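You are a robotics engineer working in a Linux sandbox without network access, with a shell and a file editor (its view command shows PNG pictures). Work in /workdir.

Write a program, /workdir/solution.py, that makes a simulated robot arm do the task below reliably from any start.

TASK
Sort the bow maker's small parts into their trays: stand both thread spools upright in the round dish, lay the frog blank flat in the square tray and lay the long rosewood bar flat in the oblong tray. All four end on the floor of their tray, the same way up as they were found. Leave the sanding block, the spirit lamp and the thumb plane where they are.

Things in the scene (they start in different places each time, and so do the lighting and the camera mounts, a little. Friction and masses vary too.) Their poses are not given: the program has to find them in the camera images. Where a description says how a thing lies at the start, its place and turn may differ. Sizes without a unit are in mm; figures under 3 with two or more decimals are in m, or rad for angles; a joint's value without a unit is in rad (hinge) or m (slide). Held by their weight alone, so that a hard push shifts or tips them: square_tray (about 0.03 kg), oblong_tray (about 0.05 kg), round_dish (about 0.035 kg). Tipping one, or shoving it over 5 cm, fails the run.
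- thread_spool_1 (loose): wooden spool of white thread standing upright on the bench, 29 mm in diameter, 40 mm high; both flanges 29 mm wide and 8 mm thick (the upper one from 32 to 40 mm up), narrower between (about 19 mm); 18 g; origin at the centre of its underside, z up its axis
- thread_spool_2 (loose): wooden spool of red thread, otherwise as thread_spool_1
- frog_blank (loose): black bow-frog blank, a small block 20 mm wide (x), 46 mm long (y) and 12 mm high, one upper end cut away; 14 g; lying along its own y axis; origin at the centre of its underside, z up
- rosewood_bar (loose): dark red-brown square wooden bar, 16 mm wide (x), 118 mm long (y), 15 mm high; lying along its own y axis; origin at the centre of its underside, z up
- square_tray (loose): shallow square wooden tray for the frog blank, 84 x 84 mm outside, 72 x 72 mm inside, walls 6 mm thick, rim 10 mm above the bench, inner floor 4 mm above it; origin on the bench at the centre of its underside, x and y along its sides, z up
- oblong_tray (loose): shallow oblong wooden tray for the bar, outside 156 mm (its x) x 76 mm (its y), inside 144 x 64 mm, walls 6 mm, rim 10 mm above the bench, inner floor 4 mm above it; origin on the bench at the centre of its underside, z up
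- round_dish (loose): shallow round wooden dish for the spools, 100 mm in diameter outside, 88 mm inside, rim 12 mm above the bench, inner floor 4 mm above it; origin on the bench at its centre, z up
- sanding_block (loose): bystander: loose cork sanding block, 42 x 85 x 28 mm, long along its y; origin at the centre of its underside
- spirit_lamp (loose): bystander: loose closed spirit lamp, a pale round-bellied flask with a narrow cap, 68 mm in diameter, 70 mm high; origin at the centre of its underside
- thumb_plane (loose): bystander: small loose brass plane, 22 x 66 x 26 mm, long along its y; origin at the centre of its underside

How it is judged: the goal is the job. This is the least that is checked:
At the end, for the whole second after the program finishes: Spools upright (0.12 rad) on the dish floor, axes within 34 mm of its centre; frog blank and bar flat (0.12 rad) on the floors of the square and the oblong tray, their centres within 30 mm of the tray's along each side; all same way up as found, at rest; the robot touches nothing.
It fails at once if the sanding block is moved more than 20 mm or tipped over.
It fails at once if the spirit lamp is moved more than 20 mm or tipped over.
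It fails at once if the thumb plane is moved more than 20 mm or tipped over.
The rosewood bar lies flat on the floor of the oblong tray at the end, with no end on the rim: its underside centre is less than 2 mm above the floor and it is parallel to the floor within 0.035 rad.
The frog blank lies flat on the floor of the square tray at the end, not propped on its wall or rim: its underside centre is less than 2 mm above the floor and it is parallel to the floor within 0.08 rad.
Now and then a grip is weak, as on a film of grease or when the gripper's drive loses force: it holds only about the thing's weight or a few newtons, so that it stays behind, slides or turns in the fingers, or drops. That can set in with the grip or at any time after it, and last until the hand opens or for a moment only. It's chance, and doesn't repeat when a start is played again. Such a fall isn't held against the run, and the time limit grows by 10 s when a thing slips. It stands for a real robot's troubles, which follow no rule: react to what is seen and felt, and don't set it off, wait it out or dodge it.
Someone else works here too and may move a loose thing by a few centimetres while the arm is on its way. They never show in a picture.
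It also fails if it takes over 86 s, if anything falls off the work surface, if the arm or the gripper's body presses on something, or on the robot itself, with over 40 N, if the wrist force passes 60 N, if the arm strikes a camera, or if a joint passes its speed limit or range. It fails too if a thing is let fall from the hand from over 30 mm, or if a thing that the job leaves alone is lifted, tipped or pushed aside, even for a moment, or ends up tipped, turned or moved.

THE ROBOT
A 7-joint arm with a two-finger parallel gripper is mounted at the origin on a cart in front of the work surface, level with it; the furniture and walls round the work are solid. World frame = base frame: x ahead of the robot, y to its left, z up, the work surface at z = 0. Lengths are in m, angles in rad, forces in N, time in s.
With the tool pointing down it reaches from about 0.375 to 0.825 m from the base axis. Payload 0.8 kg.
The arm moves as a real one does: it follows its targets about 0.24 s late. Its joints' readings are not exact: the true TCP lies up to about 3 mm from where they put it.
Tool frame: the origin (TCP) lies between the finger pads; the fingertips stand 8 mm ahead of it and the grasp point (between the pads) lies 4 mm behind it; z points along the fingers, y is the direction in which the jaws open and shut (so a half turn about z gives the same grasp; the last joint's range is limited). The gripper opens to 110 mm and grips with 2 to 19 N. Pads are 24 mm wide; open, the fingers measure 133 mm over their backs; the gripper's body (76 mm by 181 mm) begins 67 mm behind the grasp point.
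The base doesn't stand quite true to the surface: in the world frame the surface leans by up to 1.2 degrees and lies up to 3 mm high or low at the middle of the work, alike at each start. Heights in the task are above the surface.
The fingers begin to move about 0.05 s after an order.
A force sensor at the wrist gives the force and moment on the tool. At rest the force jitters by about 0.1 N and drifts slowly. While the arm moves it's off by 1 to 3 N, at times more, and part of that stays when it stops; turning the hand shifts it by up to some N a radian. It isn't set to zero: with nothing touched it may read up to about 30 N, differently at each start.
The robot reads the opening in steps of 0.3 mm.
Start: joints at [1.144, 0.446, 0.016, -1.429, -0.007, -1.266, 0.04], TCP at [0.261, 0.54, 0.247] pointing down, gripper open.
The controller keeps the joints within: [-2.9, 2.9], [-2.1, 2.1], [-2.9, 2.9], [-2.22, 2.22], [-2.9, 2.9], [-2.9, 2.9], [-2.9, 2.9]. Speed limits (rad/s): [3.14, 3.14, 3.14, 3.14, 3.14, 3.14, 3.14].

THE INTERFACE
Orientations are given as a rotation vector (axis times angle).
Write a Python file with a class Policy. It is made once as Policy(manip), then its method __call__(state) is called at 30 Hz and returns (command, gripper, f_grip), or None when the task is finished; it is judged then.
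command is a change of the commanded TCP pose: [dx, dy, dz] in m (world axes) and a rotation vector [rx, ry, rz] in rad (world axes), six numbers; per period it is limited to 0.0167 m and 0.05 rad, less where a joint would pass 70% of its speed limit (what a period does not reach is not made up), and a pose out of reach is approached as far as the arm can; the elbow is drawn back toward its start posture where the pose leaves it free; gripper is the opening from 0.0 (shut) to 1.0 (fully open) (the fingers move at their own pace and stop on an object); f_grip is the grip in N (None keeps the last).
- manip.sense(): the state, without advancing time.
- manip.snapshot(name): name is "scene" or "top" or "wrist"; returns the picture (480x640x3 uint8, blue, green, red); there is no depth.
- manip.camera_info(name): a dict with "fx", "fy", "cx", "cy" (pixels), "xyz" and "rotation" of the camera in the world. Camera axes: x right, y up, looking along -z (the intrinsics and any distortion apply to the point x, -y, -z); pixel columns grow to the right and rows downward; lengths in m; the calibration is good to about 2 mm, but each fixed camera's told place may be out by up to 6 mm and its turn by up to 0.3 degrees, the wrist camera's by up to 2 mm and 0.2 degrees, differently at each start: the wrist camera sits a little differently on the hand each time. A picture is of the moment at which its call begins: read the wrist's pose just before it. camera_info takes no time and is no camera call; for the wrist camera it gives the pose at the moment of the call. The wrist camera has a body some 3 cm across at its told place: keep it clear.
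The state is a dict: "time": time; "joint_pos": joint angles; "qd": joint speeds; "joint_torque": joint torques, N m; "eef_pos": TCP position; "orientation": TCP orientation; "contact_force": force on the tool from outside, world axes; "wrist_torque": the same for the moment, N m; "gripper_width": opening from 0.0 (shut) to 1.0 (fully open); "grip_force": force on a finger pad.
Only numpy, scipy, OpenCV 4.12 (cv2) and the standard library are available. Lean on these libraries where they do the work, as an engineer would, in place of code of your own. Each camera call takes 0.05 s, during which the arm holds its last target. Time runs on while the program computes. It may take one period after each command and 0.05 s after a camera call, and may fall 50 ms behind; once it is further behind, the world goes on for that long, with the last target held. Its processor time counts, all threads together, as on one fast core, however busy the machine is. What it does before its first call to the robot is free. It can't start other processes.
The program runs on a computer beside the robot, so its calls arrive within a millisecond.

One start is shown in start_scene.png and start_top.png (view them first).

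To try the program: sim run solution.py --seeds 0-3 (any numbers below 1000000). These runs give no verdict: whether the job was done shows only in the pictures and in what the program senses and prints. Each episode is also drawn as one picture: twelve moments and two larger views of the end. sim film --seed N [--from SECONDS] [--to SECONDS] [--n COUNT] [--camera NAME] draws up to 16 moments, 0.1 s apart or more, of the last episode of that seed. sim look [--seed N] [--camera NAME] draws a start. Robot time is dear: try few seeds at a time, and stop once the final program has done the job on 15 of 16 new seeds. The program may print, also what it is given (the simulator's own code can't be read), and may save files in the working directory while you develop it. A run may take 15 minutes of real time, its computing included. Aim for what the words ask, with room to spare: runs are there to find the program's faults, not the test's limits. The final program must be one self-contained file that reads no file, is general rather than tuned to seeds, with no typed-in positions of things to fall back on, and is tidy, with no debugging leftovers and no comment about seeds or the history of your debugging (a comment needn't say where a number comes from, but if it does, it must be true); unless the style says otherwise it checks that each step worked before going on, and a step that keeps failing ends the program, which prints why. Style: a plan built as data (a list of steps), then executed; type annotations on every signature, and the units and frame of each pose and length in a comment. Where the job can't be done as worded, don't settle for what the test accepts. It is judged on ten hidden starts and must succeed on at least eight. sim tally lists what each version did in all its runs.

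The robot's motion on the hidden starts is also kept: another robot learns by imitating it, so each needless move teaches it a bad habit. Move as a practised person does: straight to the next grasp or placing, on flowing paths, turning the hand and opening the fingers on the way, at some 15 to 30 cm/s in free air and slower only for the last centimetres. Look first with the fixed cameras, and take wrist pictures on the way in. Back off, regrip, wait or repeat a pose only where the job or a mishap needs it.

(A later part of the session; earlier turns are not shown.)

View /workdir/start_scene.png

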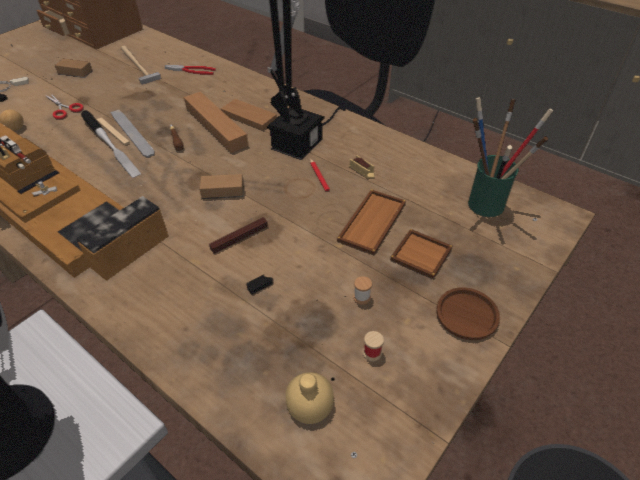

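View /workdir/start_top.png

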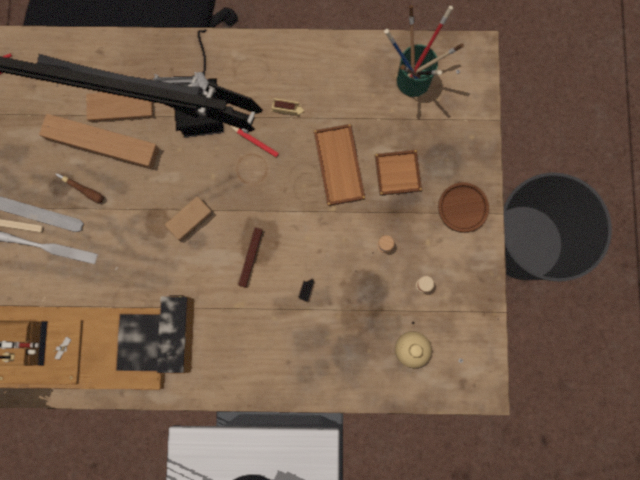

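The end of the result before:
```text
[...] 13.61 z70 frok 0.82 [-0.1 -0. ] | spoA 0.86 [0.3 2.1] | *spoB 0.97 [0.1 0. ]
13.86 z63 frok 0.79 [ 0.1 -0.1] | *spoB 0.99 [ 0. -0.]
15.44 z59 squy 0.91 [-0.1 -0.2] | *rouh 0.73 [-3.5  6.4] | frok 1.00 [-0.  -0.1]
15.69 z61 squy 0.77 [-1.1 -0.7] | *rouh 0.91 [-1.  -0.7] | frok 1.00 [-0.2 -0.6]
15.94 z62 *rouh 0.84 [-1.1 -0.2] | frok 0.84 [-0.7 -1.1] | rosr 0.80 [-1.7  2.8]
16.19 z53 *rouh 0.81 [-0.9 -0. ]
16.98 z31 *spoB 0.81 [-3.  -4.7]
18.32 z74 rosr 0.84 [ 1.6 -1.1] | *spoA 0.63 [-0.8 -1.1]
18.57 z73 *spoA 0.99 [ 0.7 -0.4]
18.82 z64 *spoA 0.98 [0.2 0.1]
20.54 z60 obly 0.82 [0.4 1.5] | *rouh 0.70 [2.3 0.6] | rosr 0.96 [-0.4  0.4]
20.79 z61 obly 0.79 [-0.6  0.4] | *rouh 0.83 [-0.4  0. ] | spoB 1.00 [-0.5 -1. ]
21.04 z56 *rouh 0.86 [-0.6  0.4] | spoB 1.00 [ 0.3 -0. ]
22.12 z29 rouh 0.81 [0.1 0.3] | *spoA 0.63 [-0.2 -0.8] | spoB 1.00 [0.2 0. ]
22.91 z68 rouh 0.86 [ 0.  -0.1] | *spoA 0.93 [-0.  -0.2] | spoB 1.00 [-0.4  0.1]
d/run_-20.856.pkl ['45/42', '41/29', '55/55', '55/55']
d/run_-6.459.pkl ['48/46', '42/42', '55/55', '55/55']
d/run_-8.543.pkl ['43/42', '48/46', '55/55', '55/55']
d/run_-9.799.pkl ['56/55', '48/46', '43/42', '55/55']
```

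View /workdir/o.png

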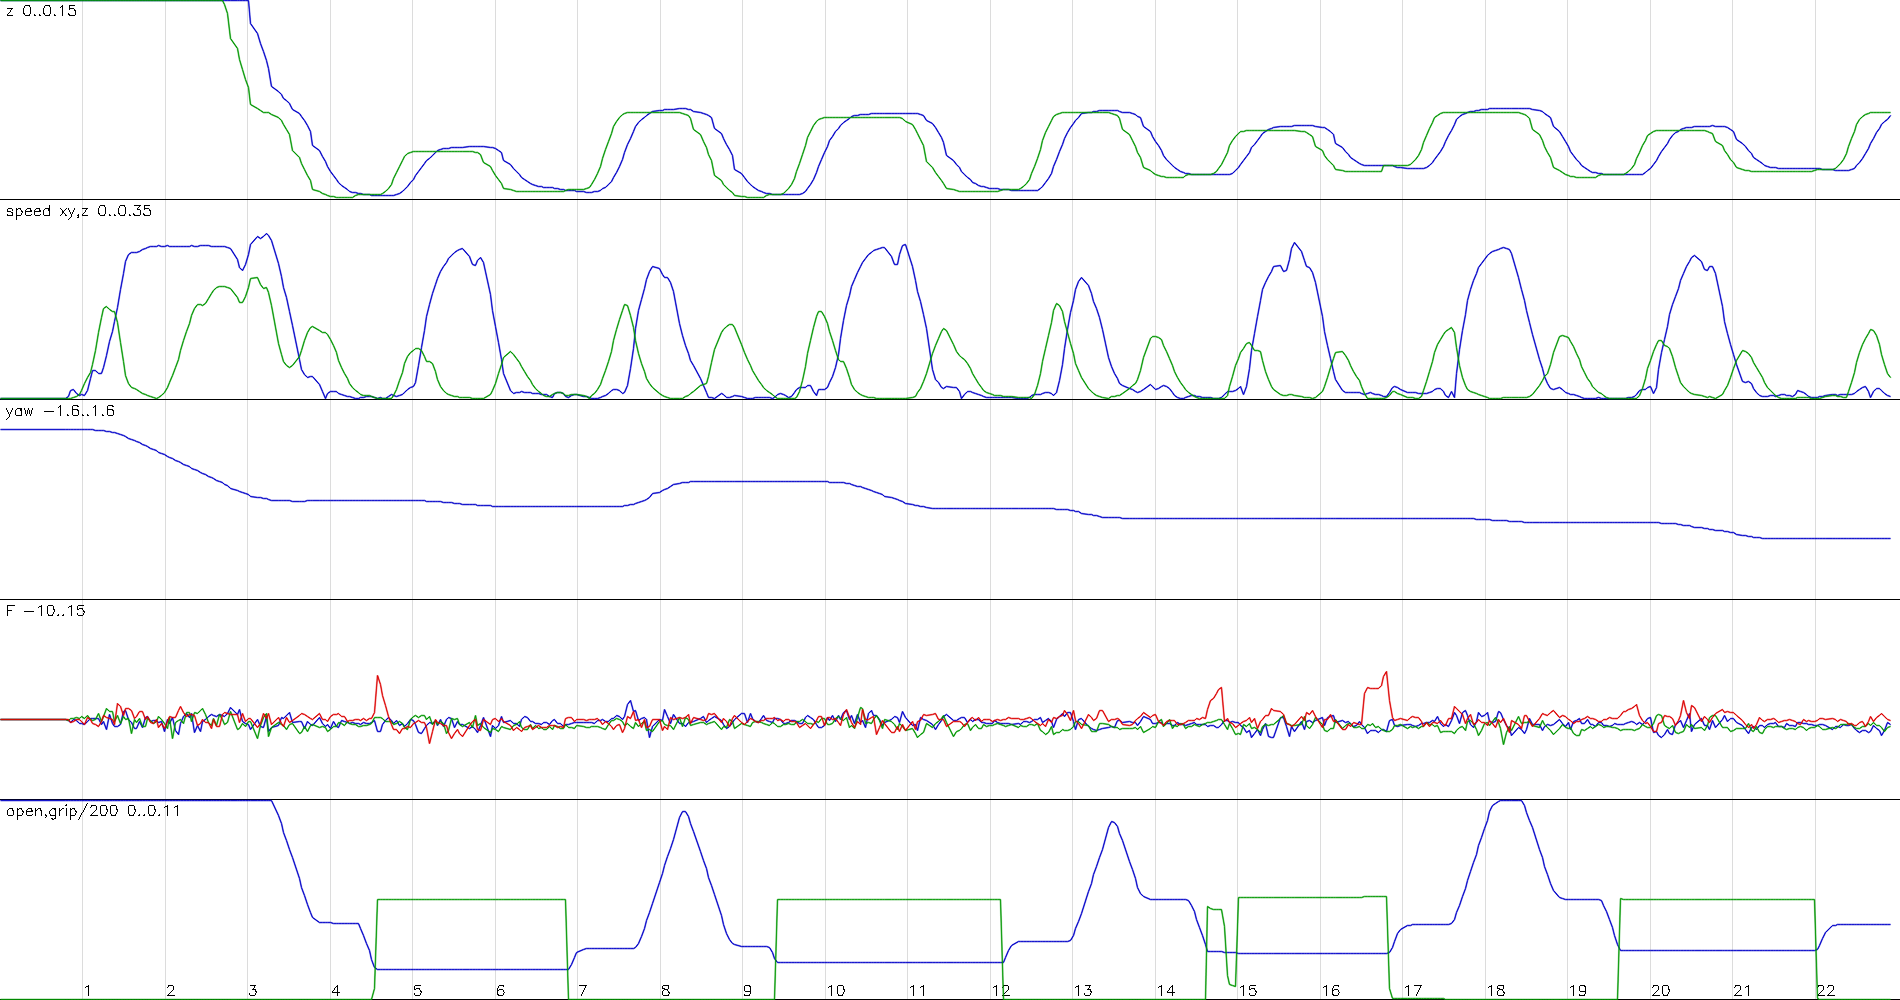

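```bash
cd /workdir && wc -l solution.py && sed -n 1,620p solution.py
```

```bash
cd /workdir && cat mk.py ends.py; sim tally
```

```text
1222 solution.py
"""Sort a bow maker's small parts into their trays.

The fixed cameras find everything once, a list of steps is planned from that, and
the steps are executed while the wrist camera keeps the things' poses up to date.

Units: m, rad, N, s. Unless a comment names another frame, positions are in the
bench frame: the world frame tilted and shifted so that the bench top is z = 0.
A hand pose is (x, y, z, yaw): the point midway between the fingertips and the
heading of the tool's x axis. The fingers point straight at the bench, except
when the hand is pitched to stand a fallen spool up.
"""
from __future__ import annotations

import itertools
from collections import Counter
from dataclasses import dataclass, field, replace
from functools import cached_property
from typing import Any, Callable, Generator, Iterator, NamedTuple, Optional, Sequence

import cv2
import numpy as np
from scipy.optimize import least_squares, minimize
from scipy.spatial.transform import Rotation

Array = np.ndarray
Routine = Iterator[None]  # a generator that yields once per control period

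# ------------------------------------------------------------------ the station
# The bench top in the world frame, from touching it with the fingertips.
BENCH_ORIGIN = np.array([0.0, 0.0, -0.0076])  # m
BENCH_LEAN = Rotation.from_rotvec([0.0068, -0.0136, 0.0])  # rad
WORK_CENTRE = np.array([0.48, -0.14])  # m, middle of the area that is searched
WORK_HALF = np.array([0.26, 0.32])  # m, half its extent in x and y
# The way in from the start pose leads over the post on the bow jig, then down
# past the jig's end, short of the desk lamp's arm.
OVER_POST = 0.295  # m, fingertip height
GATEWAY = np.array([0.42, 0.10, 0.13, 0.0])  # hand pose (m, m, m, rad)

# --------------------------------------------------------------------- the hand
TIP_AHEAD = 0.008  # m, fingertips ahead of the TCP
FULL_OPENING = 0.110  # m
FINGER_WIDTH = 0.024  # m, along tool x
FINGER_THICKNESS = 0.0115  # m, along tool y
YAW_RANGE = 2.7  # rad, either side of pointing away from the base
GRIP_FORCE = 11.0  # N
WRIST_WINDOW = (640, 440)  # pixels, of the wrist picture above the fingers' carriage
MAX_STEP, MAX_TURN = 0.016, 0.045  # m and rad per control period

# --------------------------------------------------------------------- the job
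TRAY_FLOOR = 0.004  # m, above the bench
TRAY_WALL = 0.006  # m, thickness
TIP_CLEARANCE = 0.003  # m, fingertips above what lies under them
EMPTY_LEVEL = 0.065  # m, least fingertip height of the travelling empty hand
LOOK_LEVEL = 0.075  # m, fingertip height from which a lost part is sought
CARRY_LEVEL = 0.033  # m, least height of a carried part's underside
HEADROOM = 0.018  # m, kept above things that are passed over
CROWDED = 0.08  # m, from a part's centre: a neighbour this near may get under a finger
SPOOL_SLOT = 0.020  # m, from the dish's centre to a spool's axis
TRAVEL_SPEED, LIFT_SPEED, SINK_SPEED, TOUCH_SPEED = 0.27, 0.20, 0.15, 0.03  # m/s
TURN_SPEED, PITCH_SPEED = 1.1, 0.7  # rad/s
STANDING_PITCH = 1.19  # rad; a spool turned this far from lying rocks onto its base when let go
TOUCH_ZONE = 0.007  # m, the slow end of a descent
OVERDRIVE = 0.0015  # m, aimed below the goal: friction holds the arm about this far back
TOUCH_FORCE, KNOCK_FORCE = 4.0, 18.0  # N
PICTURE_GAP = 0.22  # s, between wrist pictures
FAIR_SCORE, CLEAR_SCORE = 0.62, 0.75  # of a match, where 1 is a perfect one
MAX_MISHAPS = 4  # per part


class Mishap(Exception):
    """A step did not work; the message says why."""

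    def __init__(self, why: str, part: str = "") -> None:
        """part: the part concerned, if it is not the step's own."""
        super().__init__(why)
        self.part = part


class Blocked(Mishap):
    """Another part is in the way of the fingers."""


def turn(yaw: float) -> Array:
    """The plane rotation by yaw (rad)."""
    return np.array([[np.cos(yaw), -np.sin(yaw)], [np.sin(yaw), np.cos(yaw)]])


def at_height(xy: Array, z: Array | float) -> Array:
    """Points (m) of shape (..., 3) from their xy and their heights."""
    return np.concatenate([xy, np.broadcast_to(z, xy.shape[:-1])[..., None]], axis=-1)


# ---------------------------------------------------------------------- things
# A colour is (log R/G, log G/B, log G) less the bare bench's. The first two
# hardly change in a shadow.
@dataclass(frozen=True)
class Kind:
    """An upright prism or cylinder, and how it looks. Lengths in m."""

    length: float  # along its yaw
    width: float
    height: float
    period: float  # rad, the turn after which it looks the same; 0 if round
    # Rows weigh the colour so that crossing the outline inward gives a step of
    # at least 1. With several rows the step may have any direction.
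    contrast: tuple[tuple[float, float, float], ...]
    darkest: tuple[float, float, float]  # bounds on the colour inside the outline
    lightest: tuple[float, float, float]
    waist: float = 0.0  # height below which the outline does not hold
    overtop: float = 0.0  # how far a rounded thing rises above the outline's height
    needed: float = 0.4  # share of the outline that must be in sight
    hollow: bool = False
    corners: tuple[tuple[float, float], ...] = ()  # if no rectangle: anticlockwise, in half sizes

    @cached_property
    def outline(self) -> tuple[Array, Array]:
        """Points (m) round the footprint and their outward normals, in its own frame."""
        if not self.period:
            angles = np.arange(32) * np.pi / 16
            normals = np.column_stack([np.cos(angles), np.sin(angles)])
            return normals * self.width / 2, normals
        corners = np.array(self.corners or ((-1, -1), (1, -1), (1, 1), (-1, 1))) * [self.length, self.width] / 2
        points, normals = [], []
        for start, side in zip(corners, np.roll(corners, -1, axis=0) - corners):
            count = 10 if np.linalg.norm(side) > 0.015 else round(np.linalg.norm(side) / 0.003)
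            points += [start + share * side for share in np.linspace(0, 1, count + 2)[1:-1]]
            normals += [turn(-np.pi / 2) @ side / np.linalg.norm(side)] * count
        return np.array(points), np.array(normals)


ANY_CONTRAST = ((18.0, 0.0, 0.0), (0.0, 18.0, 0.0), (0.0, 0.0, 5.0))
REDDER = ((14.0, 0.0, 0.0),)
SPOOL = Kind(0.029, 0.029, 0.040, 0.0, ANY_CONTRAST, (-0.4, -0.15, -1.1), (0.14, 0.13, 2.0),
             waist=0.036, needed=0.65)
# A spool that lies or leans, with its yaw toward the end that was up. The colours are its thread's.
FALLEN = Kind(0.040, 0.029, 0.029, 2 * np.pi, (), (-0.5, -1.0, -1.8), (2.5, -0.13, 2.0), needed=0.65)
FROG = Kind(0.046, 0.020, 0.012, 2 * np.pi, ((0.0, -3.0, -1.2),), (-1.0, -1.0, -5.0), (0.1, 0.03, -0.5),
            corners=((-1, -1), (0.9, -1), (1, -0.5), (0.6, 0.2), (0.53, 1), (-1, 1)))
OVERTURNED = replace(FROG, corners=tuple((x, -y) for x, y in reversed(FROG.corners)))  # upside down
BAR = Kind(0.118, 0.016, 0.015, np.pi, ((8.0, -8.0, 0.0),), (0.04, -0.5, -4.0), (1.0, 0.08, -0.3))
SQUARE = Kind(0.084, 0.084, 0.010, np.pi / 2, REDDER, (0.03, 0.04, -1.5), (0.5, 0.6, 1.0), hollow=True)
OBLONG = Kind(0.156, 0.076, 0.010, np.pi, REDDER, (0.03, 0.04, -1.5), (0.5, 0.6, 1.0), hollow=True)
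DISH = Kind(0.100, 0.100, 0.012, 0.0, REDDER, (0.04, -0.15, -3.0), (0.6, 0.25, -0.25), hollow=True)
LAMP = Kind(0.068, 0.068, 0.030, 0.0, ((-8.0, 8.0, 0.0),), (-0.4, 0.02, -1.5), (0.05, 0.7, 2.0),
            waist=0.025, overtop=0.040)
BLOCK = Kind(0.085, 0.042, 0.028, np.pi, ANY_CONTRAST, (-0.1, -0.12, -1.0), (0.1, 0.15, 0.6))
# A spool's profile as the pictures show it: (distance along the axis from its centre, radius) in m.
THREAD = ((-0.0125, 0.011), (-0.0105, 0.0128), (0.0105, 0.0128), (0.0125, 0.011))
FLANGE = ((0.0125, 0.0105), (0.016, 0.0145), (0.020, 0.0145))
FLANGE_AT = 0.016  # m, from a spool's centre to the middle of a flange

KINDS = {"square tray": SQUARE, "oblong tray": OBLONG, "round dish": DISH,
         "frog blank": FROG, "rosewood bar": BAR, "spool A": SPOOL, "spool B": SPOOL,
         "spirit lamp": LAMP, "sanding block": BLOCK}
HOMES = {"frog blank": "square tray", "rosewood bar": "oblong tray",
         "spool A": "round dish", "spool B": "round dish"}


@dataclass
class Thing:
    """What is believed about one thing on the bench."""

    name: str
    kind: Kind
    xy: Array  # m, centre
    yaw: float = 0.0  # rad, heading of its length
    base: float = 0.0  # m, height of its underside
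    seen: float = -np.inf  # s, when the wrist camera last found it
    lean: float = 0.0  # rad, by which a fallen spool's axis rises toward its upper end
    last_upright: Array = field(default_factory=lambda: np.zeros(2))  # m, where last seen or felt so

    @property
    def top(self) -> float:
        """Height (m) of its highest point."""
        return self.base + self.kind.height + self.kind.overtop + 0.025 * np.sin(self.lean)

    def footprint(self) -> Array:
        """Points (m) round its footprint."""
        return self.xy + self.kind.outline[0] @ turn(self.yaw).T

    def distance(self, points: Array) -> Array:
        """Distance (m) of xy points from its footprint, negative inside."""
        local = (points - self.xy) @ turn(self.yaw)
        if not self.kind.period:
            return np.linalg.norm(local, axis=-1) - self.kind.width / 2
        beyond = np.abs(local) - [self.kind.length / 2, self.kind.width / 2]
        return np.linalg.norm(np.maximum(beyond, 0), axis=-1) + np.minimum(beyond.max(-1), 0)

    def height_under(self, points: Array, margin: float) -> float:
        """Its greatest height (m) within margin (m) of any of the xy points."""
        distance = self.distance(points)
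        if distance.min() > margin:
            return 0.0
        if self.kind.hollow and distance.max() < -TRAY_WALL - margin:
            return TRAY_FLOOR
        return self.top


def relief(things: list[Thing], points: Array, margin: float) -> float:
    """The greatest height (m) of any of the things within margin (m) of the xy points."""
    return max((thing.height_under(points, margin) for thing in things), default=0.0)


# ---------------------------------------------------------------------- vision
class Sighting(NamedTuple):
    """A pose that fits a picture."""

    score: float  # 0 to 1
    xy: Array  # m
    yaw: float  # rad


Finder = Callable[[Thing, list[Thing]], float]  # updates a thing among others; returns the score


class Camera:
    """A pinhole camera placed in the bench frame."""

    def __init__(self, info: dict[str, Any]) -> None:
        self.eye = BENCH_LEAN.inv().apply(info["xyz"] - BENCH_ORIGIN)  # m
        self.axes = (BENCH_LEAN.inv() * Rotation.from_rotvec(info["rotation"])).as_matrix()
        self.focal = np.array([-info["fx"], info["fy"]])  # pixels
        self.centre = np.array([info["cx"], info["cy"]])  # pixels

    def project(self, points: Array) -> Array:
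        """Pixel (column, row) of points (m)."""
        local = (points - self.eye) @ self.axes
        return self.centre + self.focal * local[..., :2] / np.minimum(local[..., 2:], -1e-3)

    def cast(self, points: Array, level: float) -> Array:
        """xy (m) where the lines of sight through points (m) meet the plane at a height (m)."""
        rays = points - self.eye
        return self.eye[:2] + rays[:, :2] * (level - self.eye[2]) / rays[:, 2:]


class View(Camera):
    """One picture, looked up by points of the bench frame."""

    def __init__(self, info: dict[str, Any], picture: Array, things: list[Thing],
                 hidden: Sequence[Array] = ()) -> None:
        """things: what lies on the bench; hidden: the corners (m) of bodies that block the view."""
        super().__init__(info)
        clear = np.ones(picture.shape[:2], np.float32)
        for corners in hidden:
            cv2.fillConvexPoly(clear, cv2.convexHull(self.project(corners).astype(np.int32)), 0.0)
        self.layers = cv2.merge([cv2.GaussianBlur(picture.astype(np.float32), (3, 3), 0), clear])
        self.bench = np.zeros(3, np.float32)
        self.bench = self.bench_colour(things)

    def sample(self, points: Array) -> tuple[Array, Array]:
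        """The colours at a 2-D array of points (m), and which of them are in sight."""
        values = cv2.remap(self.layers, self.project(points).astype(np.float32), None, cv2.INTER_LINEAR)
        blue, green, red = cv2.split(cv2.log(values + 3.0))[:3]
        colours = cv2.merge([red - green, green - blue, green]) - self.bench
        colours[values[..., 1] > 245, :2] = 0  # overexposed: the hue is lost
        return colours, values[..., 3] > 0.99

    def bench_colour(self, things: list[Thing]) -> Array:
        """The colour of the bare, unshaded bench."""
        xy = grid(WORK_CENTRE, WORK_HALF, 0.012)
        colours, bare = self.sample(at_height(xy, 0.0))
        for thing in things:
            bare[bare] = thing.distance(xy[bare]) > 0.008
        if not bare.any():
            return self.bench
        return np.append(np.median(colours[bare, :2], axis=0),
                         np.percentile(colours[bare, 2], 70)).astype(np.float32)


def grid(centre: Array, half: Array, cell: float) -> Array:
    """xy points (m) cell apart that cover centre +- half; x grows with the first index."""
    axes = [c + cell * np.arange(-n, n + 1) for c, n in zip(centre, np.round(half / cell))]
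    return np.stack(np.meshgrid(*axes, indexing="ij"), axis=-1)


def silhouette(view: View, thing: Thing, xy: Array, yaw: float) -> tuple[Array, Array]:
    """The thing's outline as the camera sees it at a pose: points (m) and xy normals."""
    points, normals = (part @ turn(yaw).T for part in thing.kind.outline)
    facing = np.sum(normals * (view.eye[:2] - xy - points), axis=1) > 0
    heights = np.where(facing, thing.kind.waist, thing.kind.height)
    return at_height(xy + points, thing.base + heights), normals


def step_size(steps: Array) -> Array:
    """Strength of inward colour steps that were weighed by Kind.contrast (last axis)."""
    return steps[..., 0] if steps.shape[-1] == 1 else np.sqrt(np.einsum("...k,...k", steps, steps))


def match(view: View, thing: Thing, xy: Array, yaws: Array, cell: float) -> tuple[Array, Array]:
    """Score (0 to 1) of the thing at each point of a grid (m), and the best of the yaws there."""
    kind, rows, columns = thing.kind, *xy.shape[:2]
    centre, level = xy[rows // 2, columns // 2], thing.base + kind.height
    toward = view.eye[:2] - centre
    slant = np.linalg.norm(toward) / (view.eye[2] - level)  # tangent of the view's angle from upright
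    pad = int((np.hypot(kind.length, kind.width) / 2 + min(slant, 2.0) * kind.height) / cell) + 2
    plane = grid(centre, (np.array([rows // 2, columns // 2]) + pad) * cell, cell)
    colours, clear = view.sample(at_height(plane, level))
    clear = cv2.erode(clear.astype(np.float32), np.ones((3, 3)))

    def cells(points: Array) -> Array:
        """Where points (m) of a thing at the centre show in the plane, as index offsets."""
< truncated lines 303-337 >
...turn score, yaws[np.argmax(scores, axis=0)]


def refine(view: View, thing: Thing, xy: Array, yaw: float) -> tuple[Array, float]:
    """Fit the silhouette to the picture's edges, starting from a pose (m, rad) nearby."""
    pixel = float(np.linalg.norm(view.eye - np.append(xy, thing.top))) / view.focal[1]  # m
    reach = max(0.004, 3 * pixel)  # m, searched to either side of the outline
    offsets = np.linspace(-reach, reach, 25)
    for _ in range(3):
        points, normals = silhouette(view, thing, xy, yaw)
        colours, clear = view.sample(points[:, None] + offsets[:, None] * at_height(normals, 0.0)[:, None])
        weighed = colours @ np.float32(thing.kind.contrast).T
        strength = step_size(weighed[:, :-4] - weighed[:, 4:])
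        usable = clear.all(axis=1) & (strength.max(axis=1) > 0.4)
        if usable.sum() < 8:
            break
        gaps = offsets[2:-2][strength.argmax(axis=1)][usable]
        arms = (points[usable, :2] - xy) @ turn(np.pi / 2).T / thing.kind.length
        jacobian = np.column_stack([normals[usable], np.sum(arms * normals[usable], axis=1)])
        # The damping rows hold still whatever the visible edges leave undecided.
        system = np.vstack([jacobian, 0.4 * np.eye(3)])
        wanted = np.append(gaps, np.zeros(3)) / pixel
        shift = pixel * least_squares(lambda s: system @ s - wanted, np.zeros(3), lambda s: system.copy(),
                                      loss="soft_l1", max_nfev=6).x
        xy, yaw = xy + shift[:2], yaw + shift[2] / thing.kind.length
    return xy, yaw


def search(view: View, thing: Thing, others: list[Thing], centre: Array, half: Array,
           yaw: float, swing: float, count: int = 1) -> list[Sighting]:
    """The best few poses of a thing within centre +- half (m) and yaw +- swing (rad)."""
    kind = thing.kind
    cell = max(0.002, kind.width / (12 if half.max() > 0.1 else 28))  # m
    xy = grid(centre, half, cell)
    pitch = 3.0 * cell / kind.length  # rad
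    steps = int(min(swing, kind.period / 2) / pitch + 0.5)
    score, yaws = match(view, thing, xy, yaw + pitch * np.arange(-steps, steps + 1), cell)
    for other in others:
        near = np.all(np.abs(other.xy - centre) < half + other.kind.length)
        if near and kind.hollow == other.kind.hollow:
            score[other.distance(xy) < kind.width / 4] = 0
    rank = score - 0.08 * np.linalg.norm((xy - centre) / half.max(), axis=-1)
    sightings = []
    for _ in range(count):
        best = np.unravel_index(np.argmax(rank), rank.shape)
        sightings.append(Sighting(float(score[best]), xy[best], float(yaws[best])))
        cv2.circle(rank, (int(best[1]), int(best[0])), int(kind.length / 2 / cell), -1.0, -1)
    return sightings


def find_in_both(top: View, scene: View, thing: Thing, others: list[Thing], half: Array) -> float:
    """Search thing.xy +- half (m) for a pose that both fixed cameras agree on; update the thing.

    Returns the score, or 0 if it is not found.
    """
    best = Sighting(0.0, thing.xy, thing.yaw)
    for first in search(top, thing, others, thing.xy, half, 0.0, np.pi, count=8):
        if np.sqrt(first.score) < best.score + 0.03:
            continue
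        second = search(scene, thing, [], first.xy, np.full(2, 0.018), first.yaw, 0.15)[0]
        if np.sqrt(first.score * second.score) > best.score:
            best = first._replace(score=np.sqrt(first.score * second.score))
    thing.score = best.score  #DEV
    if best.score < 0.5:
        return 0.0
    thing.xy, thing.yaw = refine(top, thing, best.xy, best.yaw)
    return best.score


def axis_height(lean: float) -> float:
    """Height (m) of a spool's centre over its lowest point when its axis rises by lean (rad)."""
    return (FALLEN.width * abs(np.cos(lean)) + FALLEN.length * abs(np.sin(lean))) / 2


def paint(mask: Array, origin: Array, shown: Array, value: int) -> None:
    """Fill the convex hull of xy points (m) on a mask of millimetre cells that starts at origin (m)."""
    cv2.fillConvexPoly(mask, cv2.convexHull(np.int32((shown - origin)[:, ::-1] * 16000)), value, shift=4)


def thread_patch(view: View, spool: Thing, others: list[Thing], reach: float,
                 level: float) -> Optional[tuple[Array, Array, Array]]:
    """The largest patch of thread within reach (m) of a spool, cast onto a plane level (m) high.

    Returns a millimetre grid of xy points (m) round it, and masks of the patch and of what is in sight.
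    """
    xy = grid(spool.xy, np.full(2, reach + 0.03), 0.001)
    colours, clear = view.sample(at_height(xy, level))
    clear = clear.astype(np.uint8)
    for other in others:
        if other.kind in (SPOOL, FALLEN, FROG, OVERTURNED):
            body = np.vstack([at_height(other.footprint(), z) for z in (0.0, other.top)])
            paint(clear, xy[0, 0], view.cast(body, level), 0)
    thread = cv2.morphologyEx(cv2.inRange(colours, FALLEN.darkest, FALLEN.lightest) & clear,
                              cv2.MORPH_OPEN, np.ones((5, 5)))
    _, labels, stats, centroids = cv2.connectedComponentsWithStats(thread)
    areas = np.where(stats[:, cv2.CC_STAT_AREA] < 1300, stats[:, cv2.CC_STAT_AREA], 0)  # mm^2
    label = int(np.argmax(areas))
    if areas[label] < 200:
        return None
    row, column = np.clip(np.int32(centroids[label, ::-1]) - 30, 0, len(xy) - 61)
    window = np.s_[row:row + 61, column:column + 61]
    return xy[window], labels[window] == label, clear[window] > 0


def find_fallen(view: View, spool: Thing, others: list[Thing], reach: float) -> float:
    """Fit a toppled spool to a patch of thread within reach (m); update it.

    Returns the overlap (0 to 1), or 0 if it is not found. A pose here is (x, y, yaw, lean) in m and rad.
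    """
    level = spool.base + 0.02  # m
    found = thread_patch(view, spool, others, reach, level)
    if found is None:
        return 0.0
    xy, patch, known = found

    def frame(pose: Array) -> tuple[Array, Array]:
        """The spool's centre (m) and its axes as rows, the first along it."""
        return (np.append(pose[:2], spool.base + axis_height(pose[3])),
                Rotation.from_euler("yz", [-pose[3], pose[2]]).as_matrix().T)

    def shape(pose: Array) -> Array:
        """Mask of the thread, less what the nearer flange hides."""
        centre, axes = frame(pose)
        ring = SPOOL.outline[1][::2] @ axes[1:]
        near = axes[0] * np.sign(axes[0] @ (view.eye - centre))
        mask = np.zeros(patch.shape, np.uint8)
        for profile, value in ((THREAD, 1), (FLANGE, 0)):
            body = np.vstack([centre + along * near + radius * ring for along, radius in profile])
            paint(mask, xy[0, 0], view.cast(body, level), value)
        return mask > 0

    def misfit(pose: Array) -> float:
        """One less the overlap of the patch and the thread; thread out of sight counts half."""
        mask = shape(pose)
        return 1 - np.sum(mask & patch) / (np.sum(mask & known | patch) + 0.5 * np.sum(mask & ~known))

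    def flanges(pose: Array) -> float:
        """How much (up to 0.1) the hue on the flanges differs from the hue beyond them."""
        centre, axes = frame(pose)
        on, beyond = (view.sample(centre + np.array([[(end * along, across, up) for across in (-0.005, 0, 0.005)]
                                                     for end in (-1, 1)]) @ axes)[0][..., :2]
                      for along, up in ((0.018, 0.013), (0.029, 0.0)))
        return float(np.minimum(np.linalg.norm(np.median(on - beyond, axis=1), axis=-1), 0.1).mean())

    middle, starts, tracked = xy[patch].mean(axis=0), [], np.isfinite(spool.seen)
    turns = [(spool.yaw, spool.lean)] if tracked else [
        (0.0, np.pi / 2), *itertools.product(np.arange(16) * np.pi / 8, (0.0, 0.5))]
    for yaw, lean in turns:
        shown = xy[shape(np.array([*middle, yaw, lean]))]
        starts.append(np.array([*(2 * middle - shown.mean(axis=0) if len(shown) else middle), yaw, lean]))
    starts.sort(key=misfit)
    crosswise = [pose for pose in starts if abs(np.sin(pose[2] - starts[0][2])) > 0.7]
    simplex = np.vstack([np.zeros(4), np.diag([0.002, 0.002, 0.2, 0.2])])
    fits = [minimize(misfit, pose, method="Nelder-Mead", options={"maxfev": 60, "initial_simplex": pose + simplex})
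            for pose in starts[:1] + crosswise[:1]]
    fit = min(fits, key=lambda result: result.fun - flanges(result.x))
    centre, yaw, lean = fit.x[:2], fit.x[2] + np.pi * (fit.x[3] < 0), abs(fit.x[3])
    spool.score = 1 - fit.fun; spool.raw = lean; spool.dbg = [(round(1 - f.fun, 2), round(flanges(f.x), 2)) for f in fits]  #DEV
    if lean > 1.0 or fit.fun > 0.16:
        return 0.0
    # The upper end is the one propped on something or, if neither is, the one it toppled toward.
    forward = turn(yaw)[:, 0]
    if lean < 0.2 or relief(others, centre + np.outer([0.005, 0.015], forward), 0.004) < 2 * TRAY_FLOOR:
        yaw, lean = yaw + np.pi * ((centre - spool.last_upright) @ forward < 0), 0.0
    if tracked and np.cos(yaw - spool.yaw) < 0:
        yaw, lean = yaw + np.pi, spool.lean
    spool.xy, spool.yaw, spool.lean = centre, yaw, lean
    return 1 - fit.fun


def find_anew(view: View, thing: Thing, others: list[Thing], reach: float) -> float:
    """Search within reach (m) of a thing's believed place, at any yaw; update it; return the score."""
    if thing.kind is FALLEN:
        return find_fallen(view, thing, others, reach)
    best = search(view, thing, others, thing.xy, np.full(2, reach), thing.yaw, np.pi)[0]
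    thing.score = best.score  #DEV
    thing.xy, thing.yaw = refine(view, thing, best.xy, best.yaw)
    return best.score


def in_sight(view: View, thing: Thing) -> bool:
    """Whether the picture would show the thing well if it is where it is believed to be."""
    clear = view.sample(silhouette(view, thing, thing.xy, thing.yaw)[0][None])[1]
    return bool(clear.mean() > thing.kind.needed + 0.2)


def find_nearby(view: View, thing: Thing, others: list[Thing], reach: float, swing: float) -> float:
    """Look for a thing within reach (m) and swing (rad) of its believed pose; update it.

    Returns the score, or 0 if it is not found.
    It takes a clearer match to believe that the thing has moved than that it has stayed.
    """
    if thing.kind is FALLEN:
        return find_fallen(view, thing, others, reach)
    best = search(view, thing, others, thing.xy, np.full(2, 0.004), thing.yaw, 0.0)[0]
    if not (np.isfinite(thing.seen) and best.score > CLEAR_SCORE):
        elsewhere = search(view, thing, others, thing.xy, np.full(2, reach), thing.yaw, swing)[0]
        if np.linalg.norm(elsewhere.xy - thing.xy) < (0.005 if np.isfinite(thing.seen) else 0.014):
            best = elsewhere
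        elif elsewhere.score > max(best.score + 0.15, CLEAR_SCORE + 0.1 * (not in_sight(view, thing))):
            best = elsewhere
    thing.score = best.score  #DEV
    if best.score < FAIR_SCORE - 0.07 * np.isfinite(thing.seen):
        return 0.0
    thing.xy, thing.yaw = refine(view, thing, best.xy, best.yaw)
    return best.score


def box(pose: Array, low: tuple[float, ...], high: tuple[float, ...]) -> Array:
    """Corners (m) of a box given relative to a hand pose: x along the yaw, y across, z up."""
    corners = np.array(list(itertools.product(*zip(low, high))))
    return at_height(pose[:2] + corners[:, :2] @ turn(pose[3]).T, pose[2] + corners[:, 2])


def finger_bodies(pose: Array, opening: float) -> list[Array]:
    """Boxes (m) round the fingers and their carriage at a hand pose and an opening (m)."""
    inner, outer = opening / 2 - 0.003, opening / 2 + FINGER_THICKNESS + 0.002
    return [box(pose, (-0.014, side * inner, 0.0), (0.013, side * outer, 0.085)) for side in (-1, 1)] + [
        box(pose, (-0.014, -0.1, 0.08), (0.014, 0.1, 0.09))]


# ---------------------------------------------------------------------- motion
@dataclass(frozen=True)
class Stroke:
    """A straight move with smooth ramps. Strokes that overlap in time add up to a curve."""

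    start: float  # s
    cruise: float  # s, the time the move would take without its ramps
    ramp: float  # s
    change: Array  # of the hand pose (m, m, m, rad)

    @property
    def end(self) -> float:
        """When (s) it is complete."""
        return self.start + self.cruise + self.ramp

    def done(self, now: float) -> Array:
        """The change of pose made by the time now (s)."""
        def ramped(t: float) -> float:
            """Distance after t (s) when easing up to unit speed."""
            u = min(max(t / self.ramp, 0.0), 1.0)
            return self.ramp * (u ** 3 - u ** 4 / 2) + max(t - self.ramp, 0.0)
        return self.change * (ramped(now - self.start) - ramped(now - self.start - self.cruise)) / self.cruise


class Arm:
    """The hand's measured state, and the sum of strokes that it is told to follow."""

    def __init__(self, state: dict[str, Any]) -> None:
        self.pose = np.zeros(4)  # measured hand pose
        self.read(state)
        self.origin = self.pose.copy()  # hand pose from which the strokes start
        self.strokes: list[Stroke] = []
        self.pitchings: list[Stroke] = []  # their changes are angles (rad) about the jaws' axis
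        self.sent_position = np.array(state["eef_pos"])  # m, commanded TCP, world frame
        self.sent_rotation = Rotation.from_rotvec(state["orientation"])  # world frame
        self.wanted_opening = FULL_OPENING  # m

    def read(self, state: dict[str, Any]) -> None:
        """Take in the robot's state."""
        axes = (BENCH_LEAN.inv() * Rotation.from_rotvec(state["orientation"])).as_matrix()
        tips = BENCH_LEAN.inv().apply(state["eef_pos"] - BENCH_ORIGIN) + TIP_AHEAD * axes[:, 2]
        self.now = float(state["time"])  # s
        self.pose = np.append(tips, np.unwrap([self.pose[3], np.arctan2(axes[0, 1], -axes[1, 1])])[1])
        self.opening = float(state["gripper_width"]) * FULL_OPENING  # m
        self.grip = float(state["grip_force"])  # N
        self.force = np.array(state["contact_force"])  # N, world axes, not zeroed

    @property
    def target(self) -> Array:
        """The hand pose asked for at this moment."""
        return self.origin + sum((stroke.done(self.now) for stroke in self.strokes), np.zeros(4))

    @property
    def goal(self) -> Array:
        """The hand pose at which the strokes end."""
        return self.origin + sum((stroke.change for stroke in self.strokes), np.zeros(4))

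    def add(self, change: Array, speed: float, ramp: float, start: Optional[float] = None) -> Stroke:
        """Add a change of pose at a speed (m/s) with ramps (s), from a time (s) or at once."""
        cruise = max(np.linalg.norm(change[:3]) / speed, abs(change[3]) / TURN_SPEED, 0.02)
        self.strokes.append(Stroke(self.now if start is None else start, cruise, ramp, change))
        return self.strokes[-1]

    def go_level(self, z: float, speed: float, ramp: float, start: Optional[float] = None) -> Stroke:
```

```text
s=open('solution.py').read()+'''

import pickle as _p, time as _t, builtins as _b
_Base=Policy
class _M:
    def __init__(s,m): s.m=m; s.pics=[]
    def sense(s): return s.m.sense()
    def camera_info(s,c): return s.m.camera_info(c)
    def snapshot(s,c):
        st,ci=s.m.sense(),s.m.camera_info(c); im=s.m.snapshot(c); s.pics.append([c,st,ci,im,None]); return im
class Policy(_Base):
    def __init__(s,m):
        s.log=[];s.ev=[];super().__init__(_M(m)); s.id='%.3f'%s.arm.force[0]; print('id',s.id)
    def dump(s): return [dict(vars(t),kind=None,fallen=t.kind is FALLEN) for t in s.things.values()]
    def look(s,subject,*a,**k):
        held=s.held.name if s.held else None
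        before=s.dump();super().look(subject,*a,**k); s.manip.pics[-1][4]=(subject.name,held,s.hold.copy(),before,s.dump())
    def survey(s):
        r=super().survey(); s.manip.pics[0][4]=s.dump(); print('survey %.2f'%s.arm.now,[round(float(t.score),2) for t in s.things.values()]); return r
    def approach(s,subject,aim):
        yield from super().approach(subject,aim)
        s.ev.append((s.arm.now,subject.name,s.arm.pose.copy(),s.arm.goal))
    def sink(s,subject,replan):
        r=yield from super().sink(subject,replan)
        if not r: print('%.1f abort sink'%s.arm.now,subject.name)
        return r
    def tick(s):
        import os
        if INJ and s.held:
            k=s.held.name
            if not hasattr(s,'rng'): s.rng=np.random.default_rng(int(abs(float(s.id))*1000)); s.when={n:s.rng.uniform(.45,1.7) for n in HOMES}
            if k in s.when and s.arm.now>s.begun+s.when[k]:
                print('inject',k,'%.2f'%s.arm.now,(s.arm.pose*1000).round()); del s.when[k]; s.arm.wanted_opening=s.held.kind.width+.003; s.re=s.arm.now+.2
            if getattr(s,'re',None) and s.arm.now>s.re: s.arm.wanted_opening=0.; s.re=None
        yield from super().tick()
    def __call__(s,st):
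        try: r=super().__call__(st)
        except Exception:
            import traceback; print(traceback.format_exc()); r=None
        s.log.append((st,s.arm.pose.copy(),s.arm.target,s.arm.wanted_opening,s.held.name if s.held else None,None if r is None else r[0]))
        if r is None or st['time']>80:
            r=None
            for q in s.manip.pics: q[3]=cv2.imencode('.png',q[3],[cv2.IMWRITE_PNG_COMPRESSION,1])[1]
            _p.dump((s.log,s.manip.pics[:110],s.ev),open(f'd/run_{s.id}.pkl','wb'))
        return r
'''
open('dev.py','w').write(s+'INJ=0\n');open('inj.py','w').write(s+'INJ=1\n')
import sys,cv2,numpy as np,glob
fs=[f for p in sys.argv[1:] for f in sorted(glob.glob(f'pics/film_{p}_*.png'),key=lambda f:int(f.split('_')[-1][:-4]))]
ims=[]
for f in fs:
    im=cv2.imread(f);o=np.hstack([cv2.resize(im[675:,:600],(400,300),interpolation=cv2.INTER_AREA),cv2.resize(im[450:675,900:][40:215,60:293],(400,300),interpolation=cv2.INTER_CUBIC)[:,:],cv2.resize(im[760:1060,800:1100],(300,300))])[:, :]
    o=np.ascontiguousarray(o);cv2.putText(o,f.split('_')[-1][:-4],(5,45),0,1,(255,255,255),2);ims.append(o)
if len(ims)%2: ims.append(ims[0]*0)
cv2.imwrite('e.png',np.vstack([np.hstack(ims[i:i+2]) for i in range(0,len(ims),2)]))
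versions 1-3: 17 runs
version 4, probe3.py: 3 runs, on seeds 0-2; peak wrist force 32 N, highest fall 0 mm, largest shift of a thing to be left alone 0 mm
version 5, dev.py: 3 runs, on seeds 0-2; peak wrist force 9 N, highest fall 0 mm, largest shift of a thing to be left alone 0 mm
version 6, dev.py: 6 runs, on seeds 3-8; peak wrist force 18 N, highest fall 0 mm, largest shift of a thing to be left alone 0 mm
version 7, inj.py: 4 runs, on seeds 9-12; peak wrist force 55 N, highest fall 27 mm, largest shift of a thing to be left alone 0 mm
version 8, inj.py: 2 runs, on seeds 11-12; peak wrist force 57 N, highest fall 21 mm, largest shift of a thing to be left alone 0 mm
version 9, inj.py: 2 runs, on seeds 11-12; peak wrist force 20 N, highest fall 26 mm, largest shift of a thing to be left alone 0 mm
version 10, inj.py: 2 runs, on seeds 11-12; peak wrist force 20 N, highest fall 26 mm, largest shift of a thing to be left alone 0 mm
version 11, inj.py: 2 runs, on seeds 11-12; peak wrist force 20 N, highest fall 21 mm, largest shift of a thing to be left alone 0 mm
version 12, inj.py: 4 runs, on seeds 12-15; peak wrist force 26 N, highest fall 38 mm, largest shift of a thing to be left alone 0 mm
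version 13, dev.py: 8 runs, on seeds 16-23; peak wrist force 49 N, highest fall 0 mm, largest shift of a thing to be left alone 0 mm
version 14, dev.py: 4 runs, on seeds 18-19,21,23; peak wrist force 0 N, highest fall 0 mm, largest shift of a thing to be left alone 0 mm
version 15, dev.py: 4 runs, on seeds 18-19,21,23; peak wrist force 6 N, highest fall 0 mm, largest shift of a thing to be left alone 0 mm
The program as it stands hasn't run.
```

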